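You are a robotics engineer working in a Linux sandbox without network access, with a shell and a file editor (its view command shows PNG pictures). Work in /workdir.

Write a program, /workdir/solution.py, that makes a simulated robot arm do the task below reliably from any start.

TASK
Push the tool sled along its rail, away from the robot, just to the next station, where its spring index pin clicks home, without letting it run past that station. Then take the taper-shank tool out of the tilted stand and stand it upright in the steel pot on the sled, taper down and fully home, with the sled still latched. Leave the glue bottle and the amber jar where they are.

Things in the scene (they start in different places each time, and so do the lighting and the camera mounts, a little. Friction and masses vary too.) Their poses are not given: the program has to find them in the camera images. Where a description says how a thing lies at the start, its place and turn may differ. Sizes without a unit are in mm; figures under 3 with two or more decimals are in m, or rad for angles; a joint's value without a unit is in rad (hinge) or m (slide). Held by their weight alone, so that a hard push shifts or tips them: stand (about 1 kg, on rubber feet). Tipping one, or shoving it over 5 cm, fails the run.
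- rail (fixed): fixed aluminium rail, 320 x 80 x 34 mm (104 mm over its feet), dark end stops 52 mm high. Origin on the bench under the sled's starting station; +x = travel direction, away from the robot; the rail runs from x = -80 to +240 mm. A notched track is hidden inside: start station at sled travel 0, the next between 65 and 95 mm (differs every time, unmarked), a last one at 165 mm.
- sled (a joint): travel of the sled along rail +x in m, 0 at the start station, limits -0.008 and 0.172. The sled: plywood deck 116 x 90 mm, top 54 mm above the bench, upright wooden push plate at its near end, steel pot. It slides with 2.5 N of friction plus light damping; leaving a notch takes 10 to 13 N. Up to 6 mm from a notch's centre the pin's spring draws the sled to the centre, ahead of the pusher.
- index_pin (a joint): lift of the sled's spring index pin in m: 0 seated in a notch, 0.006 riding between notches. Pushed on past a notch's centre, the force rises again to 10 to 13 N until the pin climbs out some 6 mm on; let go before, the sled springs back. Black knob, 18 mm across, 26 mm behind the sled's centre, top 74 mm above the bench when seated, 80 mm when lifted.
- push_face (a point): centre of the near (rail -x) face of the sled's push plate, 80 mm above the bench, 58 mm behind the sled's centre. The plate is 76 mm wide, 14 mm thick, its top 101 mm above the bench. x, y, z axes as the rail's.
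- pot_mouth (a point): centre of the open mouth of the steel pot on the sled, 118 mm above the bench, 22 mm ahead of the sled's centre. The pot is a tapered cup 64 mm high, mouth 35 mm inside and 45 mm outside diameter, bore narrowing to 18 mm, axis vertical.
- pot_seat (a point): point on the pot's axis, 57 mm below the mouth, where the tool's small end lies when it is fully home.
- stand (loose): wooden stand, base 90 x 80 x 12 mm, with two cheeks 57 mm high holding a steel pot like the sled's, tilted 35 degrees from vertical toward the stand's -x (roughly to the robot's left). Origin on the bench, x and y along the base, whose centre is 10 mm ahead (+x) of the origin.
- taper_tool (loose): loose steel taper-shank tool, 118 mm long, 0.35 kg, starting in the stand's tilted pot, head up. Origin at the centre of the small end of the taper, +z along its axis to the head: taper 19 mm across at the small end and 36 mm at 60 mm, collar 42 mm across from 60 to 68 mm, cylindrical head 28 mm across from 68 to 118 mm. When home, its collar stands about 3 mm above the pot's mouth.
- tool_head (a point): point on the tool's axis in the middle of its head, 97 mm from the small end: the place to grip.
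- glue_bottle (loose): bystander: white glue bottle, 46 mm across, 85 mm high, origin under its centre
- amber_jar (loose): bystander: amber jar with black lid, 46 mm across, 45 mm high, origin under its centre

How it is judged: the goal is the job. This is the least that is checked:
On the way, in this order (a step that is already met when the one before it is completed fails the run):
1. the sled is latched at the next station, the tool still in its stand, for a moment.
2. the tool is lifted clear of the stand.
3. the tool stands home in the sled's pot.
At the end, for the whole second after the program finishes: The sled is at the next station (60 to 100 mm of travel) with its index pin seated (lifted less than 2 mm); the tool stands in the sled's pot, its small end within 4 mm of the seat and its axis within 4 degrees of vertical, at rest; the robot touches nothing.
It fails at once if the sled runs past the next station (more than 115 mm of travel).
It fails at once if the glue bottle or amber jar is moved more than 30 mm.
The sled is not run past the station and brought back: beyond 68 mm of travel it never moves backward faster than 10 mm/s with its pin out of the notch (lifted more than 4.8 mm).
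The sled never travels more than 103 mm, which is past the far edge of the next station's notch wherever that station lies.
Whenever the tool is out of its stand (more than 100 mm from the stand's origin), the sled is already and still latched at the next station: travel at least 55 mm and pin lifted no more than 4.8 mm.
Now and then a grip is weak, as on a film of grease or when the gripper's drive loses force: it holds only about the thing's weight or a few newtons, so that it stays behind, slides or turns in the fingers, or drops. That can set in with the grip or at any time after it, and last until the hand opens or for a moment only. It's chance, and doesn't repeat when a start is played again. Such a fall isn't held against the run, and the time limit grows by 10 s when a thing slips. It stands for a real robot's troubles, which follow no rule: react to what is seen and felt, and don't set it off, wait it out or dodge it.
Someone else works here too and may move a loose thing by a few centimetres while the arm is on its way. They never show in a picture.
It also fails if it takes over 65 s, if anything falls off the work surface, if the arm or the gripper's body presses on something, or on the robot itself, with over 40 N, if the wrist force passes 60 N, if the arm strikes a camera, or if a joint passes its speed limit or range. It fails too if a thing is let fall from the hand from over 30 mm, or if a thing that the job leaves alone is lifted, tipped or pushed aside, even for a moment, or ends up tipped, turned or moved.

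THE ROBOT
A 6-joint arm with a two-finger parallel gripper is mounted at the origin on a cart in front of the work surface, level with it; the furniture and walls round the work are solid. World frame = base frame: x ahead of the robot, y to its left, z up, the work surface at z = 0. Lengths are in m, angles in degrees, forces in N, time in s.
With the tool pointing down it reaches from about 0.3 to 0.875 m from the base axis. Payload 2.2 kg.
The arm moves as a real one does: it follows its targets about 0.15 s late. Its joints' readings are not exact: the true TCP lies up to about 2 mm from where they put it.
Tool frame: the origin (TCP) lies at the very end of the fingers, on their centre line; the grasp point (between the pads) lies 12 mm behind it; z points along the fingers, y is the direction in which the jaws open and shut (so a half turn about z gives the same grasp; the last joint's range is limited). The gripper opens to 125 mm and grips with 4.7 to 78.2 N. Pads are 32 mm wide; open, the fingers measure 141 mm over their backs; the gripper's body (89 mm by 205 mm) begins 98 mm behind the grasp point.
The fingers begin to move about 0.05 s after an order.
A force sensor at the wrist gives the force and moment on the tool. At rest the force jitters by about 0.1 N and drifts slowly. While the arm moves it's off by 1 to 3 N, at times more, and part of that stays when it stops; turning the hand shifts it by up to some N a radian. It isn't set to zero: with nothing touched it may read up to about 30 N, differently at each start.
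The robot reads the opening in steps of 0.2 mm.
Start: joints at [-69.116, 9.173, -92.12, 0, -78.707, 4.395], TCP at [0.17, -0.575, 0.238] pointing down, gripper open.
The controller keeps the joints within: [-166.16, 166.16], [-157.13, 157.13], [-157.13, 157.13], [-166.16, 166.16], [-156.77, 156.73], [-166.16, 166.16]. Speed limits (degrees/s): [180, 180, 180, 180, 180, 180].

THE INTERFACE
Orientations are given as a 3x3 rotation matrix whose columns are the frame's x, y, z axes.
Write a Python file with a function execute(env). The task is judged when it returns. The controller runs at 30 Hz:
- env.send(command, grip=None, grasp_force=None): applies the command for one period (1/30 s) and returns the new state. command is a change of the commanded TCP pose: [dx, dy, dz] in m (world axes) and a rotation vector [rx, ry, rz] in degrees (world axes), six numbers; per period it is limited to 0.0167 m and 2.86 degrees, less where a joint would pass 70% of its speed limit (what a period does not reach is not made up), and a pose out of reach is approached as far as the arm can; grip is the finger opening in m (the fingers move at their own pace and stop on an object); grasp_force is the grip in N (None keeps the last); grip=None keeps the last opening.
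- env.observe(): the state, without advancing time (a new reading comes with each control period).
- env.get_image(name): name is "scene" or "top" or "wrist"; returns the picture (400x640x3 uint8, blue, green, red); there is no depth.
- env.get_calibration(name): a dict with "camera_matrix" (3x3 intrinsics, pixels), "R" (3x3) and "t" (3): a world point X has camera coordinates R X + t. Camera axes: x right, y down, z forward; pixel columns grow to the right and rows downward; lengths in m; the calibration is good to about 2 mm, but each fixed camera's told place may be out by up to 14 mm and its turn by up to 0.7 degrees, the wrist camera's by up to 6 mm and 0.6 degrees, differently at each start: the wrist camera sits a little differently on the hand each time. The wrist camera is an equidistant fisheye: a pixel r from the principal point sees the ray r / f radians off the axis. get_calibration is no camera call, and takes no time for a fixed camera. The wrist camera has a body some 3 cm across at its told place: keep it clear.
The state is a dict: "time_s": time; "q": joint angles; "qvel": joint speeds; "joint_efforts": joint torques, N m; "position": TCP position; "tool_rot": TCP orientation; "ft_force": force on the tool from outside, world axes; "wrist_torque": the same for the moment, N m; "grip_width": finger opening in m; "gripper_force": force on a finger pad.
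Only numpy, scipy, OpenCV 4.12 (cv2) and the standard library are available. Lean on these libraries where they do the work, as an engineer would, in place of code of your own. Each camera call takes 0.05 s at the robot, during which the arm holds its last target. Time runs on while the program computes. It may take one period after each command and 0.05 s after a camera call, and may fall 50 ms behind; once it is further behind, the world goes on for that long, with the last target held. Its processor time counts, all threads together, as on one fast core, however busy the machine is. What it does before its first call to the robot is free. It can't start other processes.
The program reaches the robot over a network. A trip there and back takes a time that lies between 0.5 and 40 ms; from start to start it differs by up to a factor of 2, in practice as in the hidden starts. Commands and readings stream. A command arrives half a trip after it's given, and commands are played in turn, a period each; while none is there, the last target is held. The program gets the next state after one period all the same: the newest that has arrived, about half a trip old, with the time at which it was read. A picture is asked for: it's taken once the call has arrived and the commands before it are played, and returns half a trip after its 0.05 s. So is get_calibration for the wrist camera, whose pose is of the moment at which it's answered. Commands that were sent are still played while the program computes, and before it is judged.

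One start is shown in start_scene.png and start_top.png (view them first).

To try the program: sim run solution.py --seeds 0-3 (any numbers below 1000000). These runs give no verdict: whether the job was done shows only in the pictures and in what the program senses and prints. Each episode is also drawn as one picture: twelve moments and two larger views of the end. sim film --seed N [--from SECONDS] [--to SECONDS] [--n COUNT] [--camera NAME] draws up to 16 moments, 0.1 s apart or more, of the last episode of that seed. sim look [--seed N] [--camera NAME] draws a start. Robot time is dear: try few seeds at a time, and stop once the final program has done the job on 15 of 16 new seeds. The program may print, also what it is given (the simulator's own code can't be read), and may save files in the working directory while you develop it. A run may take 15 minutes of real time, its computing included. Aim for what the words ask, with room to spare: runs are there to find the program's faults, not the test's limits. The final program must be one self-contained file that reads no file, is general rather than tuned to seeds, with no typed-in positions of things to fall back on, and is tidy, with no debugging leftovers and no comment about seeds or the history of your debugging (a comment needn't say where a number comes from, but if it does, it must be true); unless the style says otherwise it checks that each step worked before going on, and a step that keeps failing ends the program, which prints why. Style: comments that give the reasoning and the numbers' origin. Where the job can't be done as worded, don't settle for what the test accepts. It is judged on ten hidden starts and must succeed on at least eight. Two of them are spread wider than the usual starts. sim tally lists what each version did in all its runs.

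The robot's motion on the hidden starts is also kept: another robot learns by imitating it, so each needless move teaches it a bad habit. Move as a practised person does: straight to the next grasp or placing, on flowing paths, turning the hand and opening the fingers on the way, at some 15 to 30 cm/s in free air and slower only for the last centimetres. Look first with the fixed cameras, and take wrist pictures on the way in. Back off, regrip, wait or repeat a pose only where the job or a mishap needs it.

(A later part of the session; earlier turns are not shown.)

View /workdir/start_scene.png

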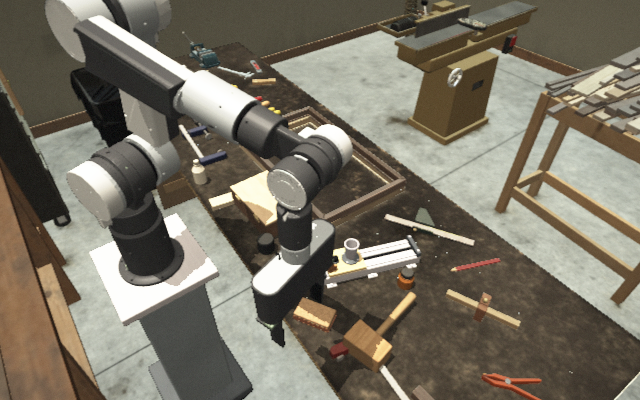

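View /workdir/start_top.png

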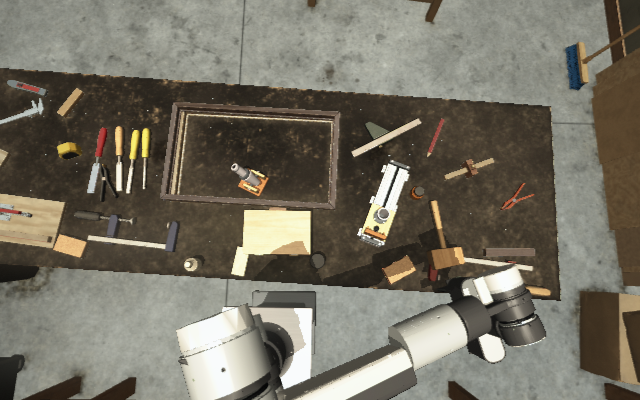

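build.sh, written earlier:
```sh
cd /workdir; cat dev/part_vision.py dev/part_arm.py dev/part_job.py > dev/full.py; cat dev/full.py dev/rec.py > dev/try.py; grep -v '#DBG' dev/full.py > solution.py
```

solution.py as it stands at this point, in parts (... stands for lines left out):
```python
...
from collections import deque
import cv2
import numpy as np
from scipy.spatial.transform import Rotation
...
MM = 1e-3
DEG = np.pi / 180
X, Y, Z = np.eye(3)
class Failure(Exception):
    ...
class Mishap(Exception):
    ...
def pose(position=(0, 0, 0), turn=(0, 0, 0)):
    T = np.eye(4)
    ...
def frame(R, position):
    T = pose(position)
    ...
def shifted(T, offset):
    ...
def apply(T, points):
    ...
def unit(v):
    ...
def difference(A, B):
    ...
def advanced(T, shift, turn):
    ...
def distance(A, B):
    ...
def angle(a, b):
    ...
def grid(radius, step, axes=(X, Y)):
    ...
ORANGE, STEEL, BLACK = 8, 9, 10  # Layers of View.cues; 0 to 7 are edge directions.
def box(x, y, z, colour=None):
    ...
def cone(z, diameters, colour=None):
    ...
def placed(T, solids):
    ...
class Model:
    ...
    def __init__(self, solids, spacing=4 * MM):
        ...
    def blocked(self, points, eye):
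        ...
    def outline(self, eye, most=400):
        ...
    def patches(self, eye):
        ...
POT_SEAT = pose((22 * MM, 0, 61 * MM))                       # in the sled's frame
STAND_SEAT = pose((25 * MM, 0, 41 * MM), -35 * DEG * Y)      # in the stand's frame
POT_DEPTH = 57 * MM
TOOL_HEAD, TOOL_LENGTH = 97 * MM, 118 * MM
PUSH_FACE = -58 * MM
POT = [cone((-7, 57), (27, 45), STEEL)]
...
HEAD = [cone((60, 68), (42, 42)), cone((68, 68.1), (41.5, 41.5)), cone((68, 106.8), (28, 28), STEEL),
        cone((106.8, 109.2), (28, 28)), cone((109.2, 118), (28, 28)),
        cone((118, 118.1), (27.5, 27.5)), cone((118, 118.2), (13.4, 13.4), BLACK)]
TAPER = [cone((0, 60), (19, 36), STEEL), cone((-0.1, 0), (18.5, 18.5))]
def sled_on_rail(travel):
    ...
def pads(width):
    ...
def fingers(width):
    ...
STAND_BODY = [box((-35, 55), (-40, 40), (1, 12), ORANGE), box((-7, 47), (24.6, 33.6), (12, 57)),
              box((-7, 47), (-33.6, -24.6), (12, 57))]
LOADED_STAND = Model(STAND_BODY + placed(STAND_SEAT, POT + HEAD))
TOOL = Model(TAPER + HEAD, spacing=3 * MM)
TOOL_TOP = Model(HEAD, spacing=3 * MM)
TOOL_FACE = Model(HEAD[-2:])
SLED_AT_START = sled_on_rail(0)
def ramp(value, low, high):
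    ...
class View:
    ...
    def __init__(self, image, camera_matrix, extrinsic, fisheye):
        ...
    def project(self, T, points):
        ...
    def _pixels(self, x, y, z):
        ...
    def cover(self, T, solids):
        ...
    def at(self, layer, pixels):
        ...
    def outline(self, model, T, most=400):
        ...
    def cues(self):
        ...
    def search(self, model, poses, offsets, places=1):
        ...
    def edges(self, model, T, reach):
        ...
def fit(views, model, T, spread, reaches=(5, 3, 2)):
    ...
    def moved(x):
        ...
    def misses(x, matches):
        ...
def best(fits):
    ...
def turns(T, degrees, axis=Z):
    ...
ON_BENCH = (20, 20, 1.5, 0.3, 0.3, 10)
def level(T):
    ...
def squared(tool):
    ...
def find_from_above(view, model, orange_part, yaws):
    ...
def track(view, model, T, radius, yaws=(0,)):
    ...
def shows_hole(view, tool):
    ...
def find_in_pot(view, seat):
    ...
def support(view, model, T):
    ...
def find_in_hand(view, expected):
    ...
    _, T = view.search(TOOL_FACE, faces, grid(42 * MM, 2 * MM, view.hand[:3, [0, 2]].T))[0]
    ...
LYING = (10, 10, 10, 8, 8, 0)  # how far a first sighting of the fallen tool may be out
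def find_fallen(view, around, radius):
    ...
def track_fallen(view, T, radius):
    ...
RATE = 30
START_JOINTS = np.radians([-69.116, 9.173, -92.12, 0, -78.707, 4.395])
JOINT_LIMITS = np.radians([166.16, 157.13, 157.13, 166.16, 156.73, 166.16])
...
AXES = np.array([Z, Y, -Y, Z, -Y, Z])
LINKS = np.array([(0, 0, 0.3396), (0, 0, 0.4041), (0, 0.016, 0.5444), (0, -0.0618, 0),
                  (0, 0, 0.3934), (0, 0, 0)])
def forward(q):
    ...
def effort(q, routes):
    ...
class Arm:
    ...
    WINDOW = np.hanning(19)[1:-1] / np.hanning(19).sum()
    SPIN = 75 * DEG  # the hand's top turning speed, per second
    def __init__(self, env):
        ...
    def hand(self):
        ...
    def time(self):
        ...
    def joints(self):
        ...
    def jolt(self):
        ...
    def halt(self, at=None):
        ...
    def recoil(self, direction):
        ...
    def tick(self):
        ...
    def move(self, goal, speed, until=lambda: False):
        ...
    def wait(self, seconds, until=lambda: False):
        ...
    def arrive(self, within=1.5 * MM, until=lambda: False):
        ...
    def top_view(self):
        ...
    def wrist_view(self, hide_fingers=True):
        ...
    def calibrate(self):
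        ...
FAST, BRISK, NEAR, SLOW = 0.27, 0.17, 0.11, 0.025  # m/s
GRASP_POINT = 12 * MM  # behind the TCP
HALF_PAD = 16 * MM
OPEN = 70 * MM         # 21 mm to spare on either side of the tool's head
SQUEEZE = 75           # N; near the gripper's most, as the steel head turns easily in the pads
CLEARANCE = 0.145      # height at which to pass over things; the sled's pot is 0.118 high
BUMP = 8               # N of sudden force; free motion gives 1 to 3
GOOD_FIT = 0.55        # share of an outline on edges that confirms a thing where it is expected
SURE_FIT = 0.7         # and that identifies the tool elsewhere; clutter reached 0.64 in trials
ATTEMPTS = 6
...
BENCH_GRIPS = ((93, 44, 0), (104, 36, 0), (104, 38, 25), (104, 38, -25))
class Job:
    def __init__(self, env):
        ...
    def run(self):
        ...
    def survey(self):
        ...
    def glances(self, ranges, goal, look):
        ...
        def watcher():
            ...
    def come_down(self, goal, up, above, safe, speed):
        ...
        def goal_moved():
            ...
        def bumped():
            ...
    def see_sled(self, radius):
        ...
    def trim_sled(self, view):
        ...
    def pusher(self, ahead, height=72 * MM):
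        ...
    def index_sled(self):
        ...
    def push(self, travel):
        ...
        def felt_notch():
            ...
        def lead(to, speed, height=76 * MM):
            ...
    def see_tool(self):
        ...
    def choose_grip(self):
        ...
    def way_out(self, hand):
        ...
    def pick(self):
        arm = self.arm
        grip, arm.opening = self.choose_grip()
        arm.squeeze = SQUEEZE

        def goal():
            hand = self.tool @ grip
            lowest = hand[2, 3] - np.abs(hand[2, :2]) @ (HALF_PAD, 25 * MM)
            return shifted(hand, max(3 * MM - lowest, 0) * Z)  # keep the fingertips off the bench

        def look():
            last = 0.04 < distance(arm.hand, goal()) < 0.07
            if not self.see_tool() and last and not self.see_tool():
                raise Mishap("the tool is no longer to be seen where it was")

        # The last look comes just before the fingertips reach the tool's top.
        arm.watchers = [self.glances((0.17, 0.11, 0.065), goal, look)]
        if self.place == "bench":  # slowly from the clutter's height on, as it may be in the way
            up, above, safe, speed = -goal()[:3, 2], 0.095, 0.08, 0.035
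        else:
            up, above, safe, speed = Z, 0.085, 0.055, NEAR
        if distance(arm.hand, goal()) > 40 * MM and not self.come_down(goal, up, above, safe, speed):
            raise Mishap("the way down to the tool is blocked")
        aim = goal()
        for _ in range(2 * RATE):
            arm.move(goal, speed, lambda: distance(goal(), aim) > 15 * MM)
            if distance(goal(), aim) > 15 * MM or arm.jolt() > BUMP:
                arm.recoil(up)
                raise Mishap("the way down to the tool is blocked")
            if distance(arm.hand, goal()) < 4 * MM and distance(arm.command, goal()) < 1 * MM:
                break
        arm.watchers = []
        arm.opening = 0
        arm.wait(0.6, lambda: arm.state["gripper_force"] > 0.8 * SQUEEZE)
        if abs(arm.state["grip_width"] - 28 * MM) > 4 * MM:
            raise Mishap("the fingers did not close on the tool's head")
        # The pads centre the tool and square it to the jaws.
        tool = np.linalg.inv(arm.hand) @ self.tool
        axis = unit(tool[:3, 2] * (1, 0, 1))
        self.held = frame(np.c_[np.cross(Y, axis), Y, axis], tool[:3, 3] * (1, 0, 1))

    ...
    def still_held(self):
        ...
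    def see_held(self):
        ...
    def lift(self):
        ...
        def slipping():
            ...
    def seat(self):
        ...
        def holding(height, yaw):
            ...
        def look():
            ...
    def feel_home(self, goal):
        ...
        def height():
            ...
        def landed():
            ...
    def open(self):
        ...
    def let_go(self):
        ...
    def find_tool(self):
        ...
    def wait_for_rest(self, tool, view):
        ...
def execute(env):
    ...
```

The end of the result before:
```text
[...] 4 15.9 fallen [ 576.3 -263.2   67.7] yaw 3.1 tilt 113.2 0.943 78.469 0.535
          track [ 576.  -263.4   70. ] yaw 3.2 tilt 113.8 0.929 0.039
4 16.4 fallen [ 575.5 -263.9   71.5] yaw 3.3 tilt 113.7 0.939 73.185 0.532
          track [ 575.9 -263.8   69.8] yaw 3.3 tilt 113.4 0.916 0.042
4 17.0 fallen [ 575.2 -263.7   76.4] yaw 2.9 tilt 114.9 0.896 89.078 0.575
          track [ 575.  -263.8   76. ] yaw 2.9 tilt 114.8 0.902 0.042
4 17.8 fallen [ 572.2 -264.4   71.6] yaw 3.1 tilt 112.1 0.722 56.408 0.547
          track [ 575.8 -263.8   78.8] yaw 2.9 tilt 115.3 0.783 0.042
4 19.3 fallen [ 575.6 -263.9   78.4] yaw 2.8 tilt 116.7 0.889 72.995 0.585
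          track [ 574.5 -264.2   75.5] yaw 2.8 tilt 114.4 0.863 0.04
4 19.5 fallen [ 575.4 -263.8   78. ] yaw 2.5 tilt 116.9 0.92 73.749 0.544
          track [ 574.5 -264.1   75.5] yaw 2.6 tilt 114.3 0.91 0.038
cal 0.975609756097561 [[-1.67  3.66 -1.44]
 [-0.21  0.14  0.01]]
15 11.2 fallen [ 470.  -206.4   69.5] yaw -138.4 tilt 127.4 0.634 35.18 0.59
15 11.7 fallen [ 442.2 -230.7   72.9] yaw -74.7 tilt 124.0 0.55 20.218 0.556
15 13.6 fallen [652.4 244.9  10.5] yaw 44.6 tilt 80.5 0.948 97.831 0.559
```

```bash
cd /workdir; python3 - <<'E'
s=open('dev/part_job.py').read()
s=s.replace('''            up, above, safe, speed = -goal()[:3, 2], 0.095, 0.08, 0.035
''','''            up = -goal()[:3, 2]
            above, safe, speed = 0.095 / up[2], 0.08 / up[2], 0.035
''')
s=s.replace("for _ in range(2 * RATE):\n            arm.move(goal, speed, lambda","for _ in range(2 * RATE):\n            arm.move(goal, speed, lambda")
open('dev/part_job.py','w').write(s)
E
sh dev/build.sh
F="grep -v -e ^.....\[ -e ^....cal -e top.s -e ^....sled -e drawn -e click -e ^....stand -e ^....pushed"
echo '{"mode":"drop","delay":[0.75,1.15],"dur":[0.2,0.2],"salt":1}' > dev/inj.json
sim run dev/try_inject.py --seeds 22 | $F; sed -n 1,520p solution.py; awk 'length>100{print FILENAME": "FNR}' solution.py; wc -l solution.py
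```

```text
seed 22: stopped at 21.15 s: the arm or the gripper's body pressed on something with over 40 N (21.15 s, 2.8 s of it while the program computed)
  peaks (forces smoothed over 0.04 s; joint_speed as a share of its limit): {'wrist_N': 42.81, 'joint_speed': 0.62}
  printed:
    INJ drop 0.82 0.2
    grip (35, 0) 2.2
    gripped 9.08 0.026989 75.03423415124416
    held [ 0.2  0.  85.5] yaw -180.0 tilt 180.0 0.887 9.642 74.979
    yaw 180 1.93
    10.2 s: the tool slipped out of the fingers
    in stand [1.  0.1 1. ] yaw -0.0 tilt 0.8 0.0 10.558
    on bench [420.9 265.2  81.1] yaw 46.9 tilt 128.4 0.89 10.558
      rest [420.5 265.2  80.8] yaw 46.9 tilt 128.3 0.883 11.35
    grip (np.float64(45.2577047897519), 0) 2.22
    fallen [421.  267.5  87.4] yaw 46.3 tilt 130.3 0.942 12.083
    fallen [419.4 266.1  86.1] yaw 46.4 tilt 130.2 0.753 13.342
    14.5 s: the way down to the tool is blocked
    in stand [-0.1 -0.   2. ] yaw 0.0 tilt 1.4 0.0 16.575
    on bench [504.7 366.3  54.5] yaw -122.6 tilt 105.2 0.558 16.575
    in stand [ 0.  -0.   2.4] yaw -0.0 tilt 1.1 0.0 17.208
    on bench [404.8 203.   70.9] yaw -170.9 tilt 107.7 0.649 17.208
    in stand [-0.1 -0.2  6.6] yaw 0.0 tilt 0.9 0.0 19.367
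    on bench [422.5 270.3  91.4] yaw 46.1 tilt 131.8 0.932 19.367
      rest [421.4 269.   90.5] yaw 46.1 tilt 131.0 0.91 20.175
    grip (np.float64(47.982906470672674), 0) 43.38
    fallen [421.6 269.5  89.9] yaw 46.0 tilt 130.9 0.965 21.008
    data/run_30_263.pkl
1 run
"""Index the tool sled to its next station, then move the taper tool into the sled's pot.

The top camera finds the rail and the stand roughly. Wrist pictures taken on the way in refine
them, by fitting the outlines of solid models to the picture's edges. The click of the index pin
and the seating of the taper are felt with the wrist force sensor.

Poses are 4x4 matrices, in metres and radians; the solid models are dimensioned in mm.
"""
from collections import deque

import cv2
import numpy as np
from scipy.spatial.transform import Rotation

cv2.setNumThreads(1)  # All threads' processor time is charged, so more of them gain nothing.

MM = 1e-3
DEG = np.pi / 180
X, Y, Z = np.eye(3)


class Failure(Exception):
    """A step kept failing; the program ends."""


class Mishap(Exception):
    """The tool is not where it should be; the program looks for it and tries again."""


# ------------------------------------------------------------------------------------ geometry

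def pose(position=(0, 0, 0), turn=(0, 0, 0)):
    T = np.eye(4)
    T[:3, :3] = cv2.Rodrigues(np.array(turn, float))[0]
    T[:3, 3] = position
    return T


def frame(R, position):
    T = pose(position)
    T[:3, :3] = R
    return T


def shifted(T, offset):
    """T moved by an offset in world axes."""
    return pose(offset) @ T


def apply(T, points):
    return points @ T[:3, :3].T + T[:3, 3]


def unit(v):
    return v / np.linalg.norm(v, axis=-1, keepdims=True)


def difference(A, B):
    """Shift and rotation vector, in world axes, that lead from pose A to pose B."""
    return B[:3, 3] - A[:3, 3], Rotation.from_matrix(B[:3, :3] @ A[:3, :3].T).as_rotvec()


def advanced(T, shift, turn):
    return frame(pose(turn=turn)[:3, :3] @ T[:3, :3], T[:3, 3] + shift)


def distance(A, B):
    return np.linalg.norm(A[:3, 3] - B[:3, 3])


def angle(a, b):
    return np.arccos(np.clip(unit(a) @ unit(b), -1, 1))


def grid(radius, step, axes=(X, Y)):
    """Offsets on a square grid that fill a disc."""
    ticks = step * np.arange(-int(radius / step), int(radius / step) + 1)
    a, b = (v.ravel() for v in np.meshgrid(ticks, ticks))
    return (np.c_[a, b] @ np.array(axes))[np.hypot(a, b) <= radius]


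# -------------------------------------------------------------------------------- solid models
# A solid is convex: a lower and an upper ring of corners, and the colour class it shows.

ORANGE, STEEL, BLACK = 8, 9, 10  # Layers of View.cues; 0 to 7 are edge directions.


def box(x, y, z, colour=None):
    ring = [(x[0], y[0]), (x[1], y[0]), (x[1], y[1]), (x[0], y[1])]
    return MM * np.array([[(a, b, h) for a, b in ring] for h in z], float), colour


def cone(z, diameters, colour=None):
    a = np.arange(24) * np.pi / 12
    rings = [np.c_[d / 2 * np.cos(a), d / 2 * np.sin(a), np.full(24, h)]
             for h, d in zip(z, diameters)]
    return MM * np.array(rings), colour


def placed(T, solids):
    return [(apply(T, rings), colour) for rings, colour in solids]


class Model:
    """Points sampled on the edges and faces of some solids, and which of them an eye can see."""

    def __init__(self, solids, spacing=4 * MM):
        edges, planes, spots, self.first_plane = [], [], [], []
        random = np.random.default_rng(0)
        for (low, high), colour in solids:
            low2, high2 = np.roll(low, -1, 0), np.roll(high, -1, 0)
            side = unit(np.cross(low2 - low, high - low))
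            up = np.tile(unit(np.cross(low[1] - low[0], low[2] - low[1])), (len(low), 1))
            edges += [np.stack(e, 1) for e in ((low, low2, side, -up), (high, high2, side, up),
                                               (low, high, side, np.roll(side, 1, 0)))]
            normals = np.vstack([side, -up[0], up[0]])
            self.first_plane.append(sum(map(len, planes)))
            planes.append(np.c_[normals, (normals * np.vstack([low, low[0], high[0]])).sum(1)])
            if colour is not None:
                # Any point inside a convex solid projects into that solid's patch of picture.
                mix = random.dirichlet(np.full(2 * len(low), 1.5 / len(low)), 40)
                spots.append(np.c_[mix @ np.vstack([low, high]),
                                   np.full((40, 2), (colour, len(planes) - 1))])
        self.planes = np.vstack(planes)
        self.spots = np.vstack(spots)
        start, end, face1, face2 = np.vstack(edges).swapaxes(0, 1)
        length = np.linalg.norm(end - start, axis=1)
        counts = np.where(length < 1 * MM, 0, np.ceil(length / spacing)).astype(int)
        i = np.repeat(np.arange(len(counts)), counts)
        share = np.concatenate([(np.arange(c) + 0.5) / max(c, 1) for c in counts])
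        self.points = start[i] + (end - start)[i] * share[:, None]
        self.tangents, self.face1, self.face2 = unit(end - start)[i], face1[i], face2[i]

    def blocked(self, points, eye):
        """For each point and solid, whether the solid (shrunk by 0.2 mm) hides the point."""
        height = points @ self.planes[:, :3].T - self.planes[:, 3] + 0.2 * MM
        rate = unit(eye - points) @ self.planes[:, :3].T + 1e-12
        crossing = -height / rate
        enter = np.maximum.reduceat(np.where(rate < 0, crossing, 0), self.first_plane, 1)
        leave = np.minimum.reduceat(np.where(rate > 0, crossing, 9), self.first_plane, 1)
        return leave > enter.clip(0)

    def outline(self, eye, most=400):
        """Visible points, with their tangents, on the silhouettes of the solids."""
        sight = eye - self.points
        i = np.flatnonzero(((sight * self.face1).sum(1) > 0) != ((sight * self.face2).sum(1) > 0))
        i = i[::1 + len(i) // most]
        i = i[~self.blocked(self.points[i], eye).any(1)]
        return self.points[i], self.tangents[i]

    def patches(self, eye):
        """Visible points in the coloured solids, with their colour classes."""
        spots = self.spots[::2]
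        blocked = self.blocked(spots[:, :3], eye)
        blocked[np.arange(len(spots)), spots[:, 4].astype(int)] = False
        spots = spots[~blocked.any(1)]
        return spots[:, :3], spots[:, 3].astype(int)


# Dimensions are the task's. Those it does not give (groove, flange, cheeks, the seat in the stand,
# the hole in the tool's head, pad length) were measured in wrist pictures from several sides.
POT_SEAT = pose((22 * MM, 0, 61 * MM))                       # in the sled's frame
STAND_SEAT = pose((25 * MM, 0, 41 * MM), -35 * DEG * Y)      # in the stand's frame
POT_DEPTH = 57 * MM
TOOL_HEAD, TOOL_LENGTH = 97 * MM, 118 * MM
PUSH_FACE = -58 * MM
POT = [cone((-7, 57), (27, 45), STEEL)]
# Only silhouettes are matched, so rims and marks are added as thin discs, and the head is split
# at the two edges of its dark groove.
HEAD = [cone((60, 68), (42, 42)), cone((68, 68.1), (41.5, 41.5)), cone((68, 106.8), (28, 28), STEEL),
        cone((106.8, 109.2), (28, 28)), cone((109.2, 118), (28, 28)),
        cone((118, 118.1), (27.5, 27.5)), cone((118, 118.2), (13.4, 13.4), BLACK)]
TAPER = [cone((0, 60), (19, 36), STEEL), cone((-0.1, 0), (18.5, 18.5))]


def sled_on_rail(travel):
    """The sled and its rail in the sled's frame."""
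    rail = [box((-80, 240), (-40, 40), (0, 34), STEEL),
            box((-68, 228), (-5.6, 5.6), (34, 34.1), BLACK),
            box((-80, -68), (-40, 40), (34, 52)), box((228, 240), (-40, 40), (34, 52))]
    sled = [box((-58, 58), (-45, 45), (41, 54)), box((-58, -44), (-38, 38), (54, 101), ORANGE)]
    knob = [cone((56, 74), (18, 18), BLACK)]
    pot = POT + [cone((-7, -3), (53, 53)), cone((57, 57.1), (35, 35))]
    return Model(placed(pose(-travel * X), rail) + sled + placed(pose(-26 * MM * X), knob)
                 + placed(POT_SEAT, pot), spacing=6 * MM)


def pads(width):
    y = width / 2 / MM + 0.5
    return [box((-15.5, 15.5), side, (-65.5, -2), BLACK) for side in ((y, y + 2.6), (-y - 2.6, -y))]


def fingers(width):
    """The fingers in the hand's frame, a little oversize: wedges that thicken toward the palm."""
    y = width / 2 / MM
    root, tip = (box((-17, 17), (y, y + thickness), (-85, 0))[0] for thickness in (28, 9))
    finger = [(np.array([root[0], tip[1]]), BLACK)]
    return finger + placed(pose(turn=np.pi * Z), finger)


STAND_BODY = [box((-35, 55), (-40, 40), (1, 12), ORANGE), box((-7, 47), (24.6, 33.6), (12, 57)),
              box((-7, 47), (-33.6, -24.6), (12, 57))]
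LOADED_STAND = Model(STAND_BODY + placed(STAND_SEAT, POT + HEAD))
TOOL = Model(TAPER + HEAD, spacing=3 * MM)
TOOL_TOP = Model(HEAD, spacing=3 * MM)
TOOL_FACE = Model(HEAD[-2:])
SLED_AT_START = sled_on_rail(0)


# -------------------------------------------------------------------------------------- vision

def ramp(value, low, high):
    return np.clip((value - low) / (high - low), 0, 1)


class View:
    """One picture with its camera; `extrinsic` takes world points to camera coordinates."""

    def __init__(self, image, camera_matrix, extrinsic, fisheye):
        self.focal, self.centre = camera_matrix[0, 0], camera_matrix[:2, 2]
        self.extrinsic, self.fisheye = extrinsic, fisheye
        self.eye = np.linalg.inv(extrinsic)[:3, 3]
        blue, green, red = cv2.split(image.astype(np.float32))
        total = blue + green + red + 24
        # Two channels, brightness and warmth. A shadow's edge hardly shows in the second, which
        # separates wood from steel and from the bench; the square root evens out sun and shade.
        self.light = np.sqrt(total / 765)
        self.warmth = (red - blue) / (total + 60)
        self.tones = cv2.GaussianBlur(cv2.merge([2 * self.light, 4 * self.warmth]), (0, 0), 0.6)
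        self.covered = np.zeros(image.shape[:2], np.uint8)
        self.covered[[0, -1]] = self.covered[:, [0, -1]] = 1
        self.screen = None  # (model, pose) of something that hides only what lies behind it
        self._cues = None

    def project(self, T, points):
        return np.stack(self._pixels(*np.moveaxis(apply(self.extrinsic @ T, points), -1, 0)), -1)

    def _pixels(self, x, y, z):
        if self.fisheye:
            r = np.sqrt(x * x + y * y) + 1e-9
            scale = float(self.focal) * np.arctan2(r, z) / r
        else:
            scale = float(self.focal) / z
        return x * scale + float(self.centre[0]), y * scale + float(self.centre[1])

    def cover(self, T, solids):
        """Leave out the part of the picture that some solids hide."""
        for rings, _ in solids:
            corners = np.round(self.project(T, np.vstack(rings))).astype(np.int32)
            cv2.fillConvexPoly(self.covered, cv2.convexHull(corners), 1)
        self._cues = None

    def at(self, layer, pixels):
        u, v = np.round(pixels).astype(int).T
        return layer[v.clip(0, layer.shape[0] - 1), u.clip(0, layer.shape[1] - 1)]

    def outline(self, model, T, most=400):
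        """A model's visible outline: points in its own frame, pixels, and normals in the picture."""
        points, tangents = model.outline(apply(np.linalg.inv(T), self.eye), most)
        if self.screen:
            screen, to_screen = self.screen[0], np.linalg.inv(self.screen[1])
            free = ~screen.blocked(apply(to_screen @ T, points), apply(to_screen, self.eye)).any(1)
            points, tangents = points[free], tangents[free]
        pixels = self.project(T, points)
        along = unit(self.project(T, points + 0.1 * MM * tangents) - pixels)
        return points, pixels, along[:, ::-1] * (1, -1)

    @property
    def cues(self):
        """Layers from 0 to 1 for the coarse search: edges in 8 directions, then colour classes."""
        if self._cues is None:
            shrink = 2 if self.fisheye else 1  # Things look over twice as large from the wrist.
            tones, light, warmth, covered = (
                a[::shrink, ::shrink] for a in (self.tones, self.light, self.warmth, self.covered))
            tones = np.ascontiguousarray(tones)
            gx, gy = (cv2.split(cv2.Sobel(tones, -1, *d, scale=1 / 8)) for d in ((1, 0), (0, 1)))
            xx, yy, xy = (a[0] * b[0] + a[1] * b[1] for a, b in ((gx, gx), (gy, gy), (gx, gy)))
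            strength = ramp(np.sqrt(xx + yy), 0.03, 0.12)
            direction = cv2.phase(xx - yy, 2 * xy)  # twice the angle of the edge's normal
            cos, sin = cv2.polarToCart(strength, direction)
            layers = [cv2.blur(np.maximum(2 * (float(np.cos(a)) * cos + float(np.sin(a)) * sin)
                                          - strength, 0), (2, 2)) for a in np.arange(8) * np.pi / 4]
            layers = [cv2.dilate(layer, None, anchor=(1, 1)) for layer in layers]
            layers += [ramp(warmth, 0.13, 0.22),
                       ramp(-warmth, -0.10, -0.05) * ramp(light, 0.55, 0.68),
                       ramp(-light, -0.70, -0.55) * ramp(-warmth, -0.10, -0.05)]
            self._cues = np.stack(layers)
            self._cues[:, covered > 0] = 0.3  # what an arbitrary spot in clutter scores
            self._cues[:, [0, -1]] = self._cues[:, :, [0, -1]] = 0.3
        return self._cues

    def search(self, model, poses, offsets, places=1):
        """Try each pose at each offset; return (score, pose) for its best places, best first."""
        _, rows, columns = self.cues.shape
        shrink = self.covered.shape[0] / rows
        shifts = (offsets @ self.extrinsic[:3, :3].T).astype(np.float32)
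        found = []
        for T in poses:
            points, _, normals = self.outline(model, T, most=130)
            layers = np.round(np.arctan2(normals[:, 1], normals[:, 0]) * 8 / np.pi).astype(int) % 8
            spots, colours = model.patches(apply(np.linalg.inv(T), self.eye))
            # Edges weigh 0.6 in all; the colour classes share the rest equally.
            weights = np.r_[np.full(len(points), 0.6 / len(points)),
                            0.4 / len(set(colours)) / np.bincount(colours)[colours]]
            seen = apply(self.extrinsic @ T, np.vstack([points, spots])).astype(np.float32)
            u, v = self._pixels(*(shifts[:, k, None] + seen[:, k] for k in range(3)))
            u = (u / shrink + 0.5).astype(np.int32).clip(0, columns - 1)
            v = (v / shrink + 0.5).astype(np.int32).clip(0, rows - 1)
            index = (np.r_[layers, colours].astype(np.int32) * rows + v) * columns + u
            scores = np.einsum("ij,j->i", self.cues.take(index), weights.astype(np.float32))
            for _ in range(places):
                offset = offsets[scores.argmax()]
                found.append((scores.max(), shifted(T, offset)))
                scores[np.linalg.norm(offsets - offset, axis=1) < 30 * MM] = 0
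        return sorted(found, key=lambda hit: -hit[0])

    def edges(self, model, T, reach):
        """Match the outline to the nearest clear edges within `reach` pixels.

        Returns the matched points, their normals, the edges' pixels, and how many were in view.
        """
        points, pixels, normals = self.outline(model, T)
        keep = self.at(self.covered, pixels) == 0
        points, pixels, normals = points[keep], pixels[keep], normals[keep]
        if not len(points):
            return points, normals, pixels, 0
        steps = np.arange(-reach - 1, reach + 1.1, 0.5)
        across = (pixels[:, None] + normals[:, None] * steps[:, None]).astype(np.float32)
        profile = cv2.remap(self.tones, across, None, cv2.INTER_LINEAR)
        slope = np.linalg.norm(profile[:, 2:] - profile[:, :-2], axis=2)
        before, here, after, steps = slope[:, :-2], slope[:, 1:-1], slope[:, 2:], steps[2:-2]
        merit = (np.minimum(here, 0.15) * ((here >= before) & (here >= after) & (here > 0.035))
                 * np.exp(-0.5 * (steps / (0.6 * reach)) ** 2))
        peak = np.arange(len(points)), merit.argmax(1)
        curve = np.minimum(before[peak] - 2 * here[peak] + after[peak], -1e-6)
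        offset = steps[peak[1]] + 0.25 * (before[peak] - after[peak]) / curve  # parabola's peak
        ok = merit[peak] > 0
        return points[ok], normals[ok], (pixels + normals * offset[:, None])[ok], len(points)


def fit(views, model, T, spread, reaches=(5, 3, 2)):
    """Refine a model's pose on the edges in some views, by robust Gauss-Newton steps.

    `spread` is how far the pose may be out along and about its own axes (mm, degrees).
    Returns the pose and the share of the outline that then lies within a pixel of an edge.
    """
    spread = np.array(spread) * np.repeat((MM, DEG), 3)

    def moved(x):
        return T @ pose(x[:3] * spread[:3], x[3:] * spread[3:])

    def misses(x, matches):
        return np.concatenate([((view.project(moved(x), points) - edge) * normals).sum(1)
                               for view, (points, normals, edge, _) in zip(views, matches)])

    x = np.zeros(6)
    for reach in reaches:
        matches = [view.edges(model, moved(x), reach) for view in views]
        miss = misses(x, matches)
        slopes = np.stack([misses(x + 1e-3 * e, matches) - miss for e in np.eye(6)], 1) / 1e-3
        for _ in range(4):
            # Cauchy weights. Neighbouring points err together, so each counts for a quarter.
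            weighted = slopes.T * 0.25 / (1 + (miss / (0.3 * reach)) ** 2)
            step = -np.linalg.solve(weighted @ slopes + np.eye(6), weighted @ miss + x)
            x, miss = x + step, miss + slopes @ step
    in_view = sum(match[3] for match in matches)
    return moved(x), np.sum(np.abs(miss) < 1) / max(in_view, 40)


def best(fits):
    return max(fits, key=lambda result: result[1])


def turns(T, degrees, axis=Z):
    return [T @ pose(turn=a * DEG * axis) for a in degrees]


# A thing on the bench can slide and turn; its height and level are out only by the robot's errors.
ON_BENCH = (20, 20, 1.5, 0.3, 0.3, 10)


def level(T):
    """T put flat on the bench."""
    return pose(T[:3, 3] * (1, 1, 0), np.arctan2(T[1, 0], T[0, 0]) * Z)


def squared(tool):
    """A leaning tool's frame, turned about its axis as in the stand: y level, x rising."""
    y = unit(np.cross(tool[:3, 2], Z))
    return frame(np.c_[np.cross(y, tool[:3, 2]), y, tool[:3, 2]], tool[:3, 3])


def find_from_above(view, model, orange_part, yaws):
    """Find a thing anywhere in the arm's reach. Its orange wood narrows down where to try."""
    spots = grid(0.95, 8 * MM)
    spots = spots[(spots[:, 0] > 0.2) & (np.linalg.norm(spots, axis=1) > 0.28)]
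    orange = cv2.dilate(view.cues[ORANGE], np.ones((7, 7)))
    spots = spots[view.at(orange, view.project(pose(orange_part[2] * Z), spots)) > 0.3]
    if not len(spots):
        return None, 0
    middle = np.median(spots, axis=0)
    poses = [T @ pose(-orange_part * (1, 1, 0)) for T in turns(pose(middle), yaws)]
    found = []
    for _, T in view.search(model, poses, spots - middle)[:3]:
        found += view.search(model, turns(T, (-4, 0, 4)), grid(12 * MM, 3 * MM))
    score, T = max(found, key=lambda hit: hit[0])
    return fit([view], model, T, ON_BENCH, reaches=(2, 2))[0], score


def track(view, model, T, radius, yaws=(0,)):
    """Find a thing that stands on the bench within `radius` of T."""
    _, guess = view.search(model, turns(level(T), yaws), grid(radius, 4 * MM))[0]
    return fit([view], model, guess, ON_BENCH)


def shows_hole(view, tool):
    """Whether the black hole in the tool's top is there, as far as this view can tell."""
    if angle(view.eye - apply(tool, TOOL_LENGTH * Z), tool[:3, 2]) > 65 * DEG:
        return True
    a = np.arange(16) * np.pi / 8
    hole, face = (np.median(view.at(view.light, view.project(
        tool, MM * np.c_[r * np.cos(a), r * np.sin(a), np.full(16, 118)]))) for r in (4, 10.5))
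    return hole < 0.88 * face


def find_in_pot(view, seat):
    """The tool's pose if it stands in the pot with this seat, home or caught higher up."""
    _, guess = view.search(TOOL_TOP, [seat], np.arange(0, 24, 2)[:, None] * MM * seat[:3, 2])[0]
    tool, quality = best(fit([view], TOOL_TOP, T, (1, 1, 2, 2, 2, 0), reaches=(4, 3, 2))
                         for T in (seat, guess))
    return tool, quality * shows_hole(view, tool)


def support(view, model, T):
    """Outline points that lie on an edge, less the number that chance would put there.

    Unlike a share, this does not favour a pose that shows little of the model.
    """
    points, normals, edge, in_view = view.edges(model, T, 2)
    miss = ((view.project(T, points) - edge) * normals).sum(1)
    return np.sum(np.exp(-0.5 * miss ** 2)) - 0.35 * in_view


def find_in_hand(view, expected):
    """The held tool's pose. Between flat pads it can slide and turn only in their plane.

    Seen nearly end-on, its depth is hard to judge, so the expected pose is only trimmed, unless
    another one fits clearly better.
    """
    kept = fit([view], TOOL, expected, (0.7, 1, 0.4, 0.3, 0.5, 0), reaches=(3, 2))
    if kept[1] > 0.78:
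        return kept
    # It may have slipped. Find its top face, then try depths along that line of sight, and turns.
    to_top, from_top = pose(TOOL_LENGTH * Z), pose(-TOOL_LENGTH * Z)
    faces = [T @ from_top for T in turns(expected @ to_top, (-30, 0, 30), Y)]
    _, T = view.search(TOOL_FACE, faces, grid(42 * MM, 2 * MM, view.hand[:3, [0, 2]].T))[0]
    top = fit([view], TOOL_FACE, T, (3, 1, 3, 0.3, 0.3, 0), reaches=(3, 2))[0] @ to_top
    top[:3, :3] = expected[:3, :3]
    sight = unit(top[:3, 3] - view.eye)
    guesses = [shifted(T, depth * MM * sight) @ from_top
               for T in turns(top, range(-48, 49, 4), Y) for depth in (-8, 0, 8)]
    guesses.sort(key=lambda T: -support(view, TOOL, T))
    fits = [fit([view], TOOL, T, (3, 1, 3, 0.3, 2, 0), reaches=(3, 2, 2)) for T in guesses[:4]]
    slipped = max(fits, key=lambda result: support(view, TOOL, result[0]))
    return slipped if support(view, TOOL, slipped[0]) > 1.15 * support(view, TOOL, kept[0]) else kept


LYING = (10, 10, 10, 8, 8, 0)  # how far a first sighting of the fallen tool may be out


def find_fallen(view, around, radius):
    """The tool lying on the bench, on something low or against it, within `radius` of a point."""
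    found = []
    steel = cv2.resize(view.cues[STEEL], view.covered.shape[::-1])
    # The head's height in mm (flat on the bench, the collar holds it at 21) and the axis's slope.
    for height, slope in ((20, 0), (20, -30), (55, 0), (70, 30), (95, 0)):
        centre = pose(around * (1, 1, 0) + height * MM * Z)
        spots = grid(radius, 7 * MM)
        spots = spots[view.at(steel, view.project(centre, spots)) > 0.4]
        if len(spots):
            poses = [T @ pose(turn=(slope - 90) * DEG * Y) @ pose(-TOOL_HEAD * Z)
                     for T in turns(centre, range(0, 360, 15))]
            found += [fit([view], TOOL, T, LYING)[0]
                      for _, T in view.search(TOOL, poses, spots, places=4)[:15]]
    found.sort(key=lambda T: -support(view, TOOL, T))
    return best([track_fallen(view, T, 12 * MM) for T in found[:3]] + [(None, 0)])


def track_fallen(view, T, radius):
    """The fallen tool near T. One picture tells its slope poorly, so several slopes are tried."""
    to_collar, from_collar = pose(64 * MM * Z), pose(-64 * MM * Z)
    fits = []
    for sloped in turns(squared(T) @ to_collar, (-24, -12, 0, 12, 24), Y):
        poses = [swung @ from_collar for swung in turns(sloped, (-8, 0, 8), X)]
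        _, guess = view.search(TOOL, poses, grid(radius, 4 * MM))[0]
        fits.append(fit([view], TOOL, guess, LYING, reaches=(5, 4, 3, 2)))
    T, quality = max(fits, key=lambda result: support(view, TOOL, result[0]))
    return squared(T), quality


# ----------------------------------------------------------------------------------------- arm

RATE = 30
START_JOINTS = np.radians([-69.116, 9.173, -92.12, 0, -78.707, 4.395])
JOINT_LIMITS = np.radians([166.16, 157.13, 157.13, 166.16, 156.73, 166.16])
# Joint axes and the link after each, fitted to the robot's own joint and TCP readings.
AXES = np.array([Z, Y, -Y, Z, -Y, Z])
LINKS = np.array([(0, 0, 0.3396), (0, 0, 0.4041), (0, 0.016, 0.5444), (0, -0.0618, 0),
                  (0, 0, 0.3934), (0, 0, 0)])


def forward(q):
    """TCP positions, orientations and Jacobians for rows of joint angles."""
    p, R, pivots, axes = np.zeros((len(q), 3)), np.eye(3)[None], [], []
    for i, (axis, link) in enumerate(zip(AXES, LINKS)):
        R = R @ Rotation.from_rotvec(q[:, i, None] * axis).as_matrix()
        pivots.append(p)
        axes.append(R @ axis)
        p = p + R @ link
    pivots, axes = np.stack(pivots, 1), np.stack(axes, 1)
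solution.py: 170
solution.py: 258
solution.py: 465
solution.py: 949
1147 solution.py
```

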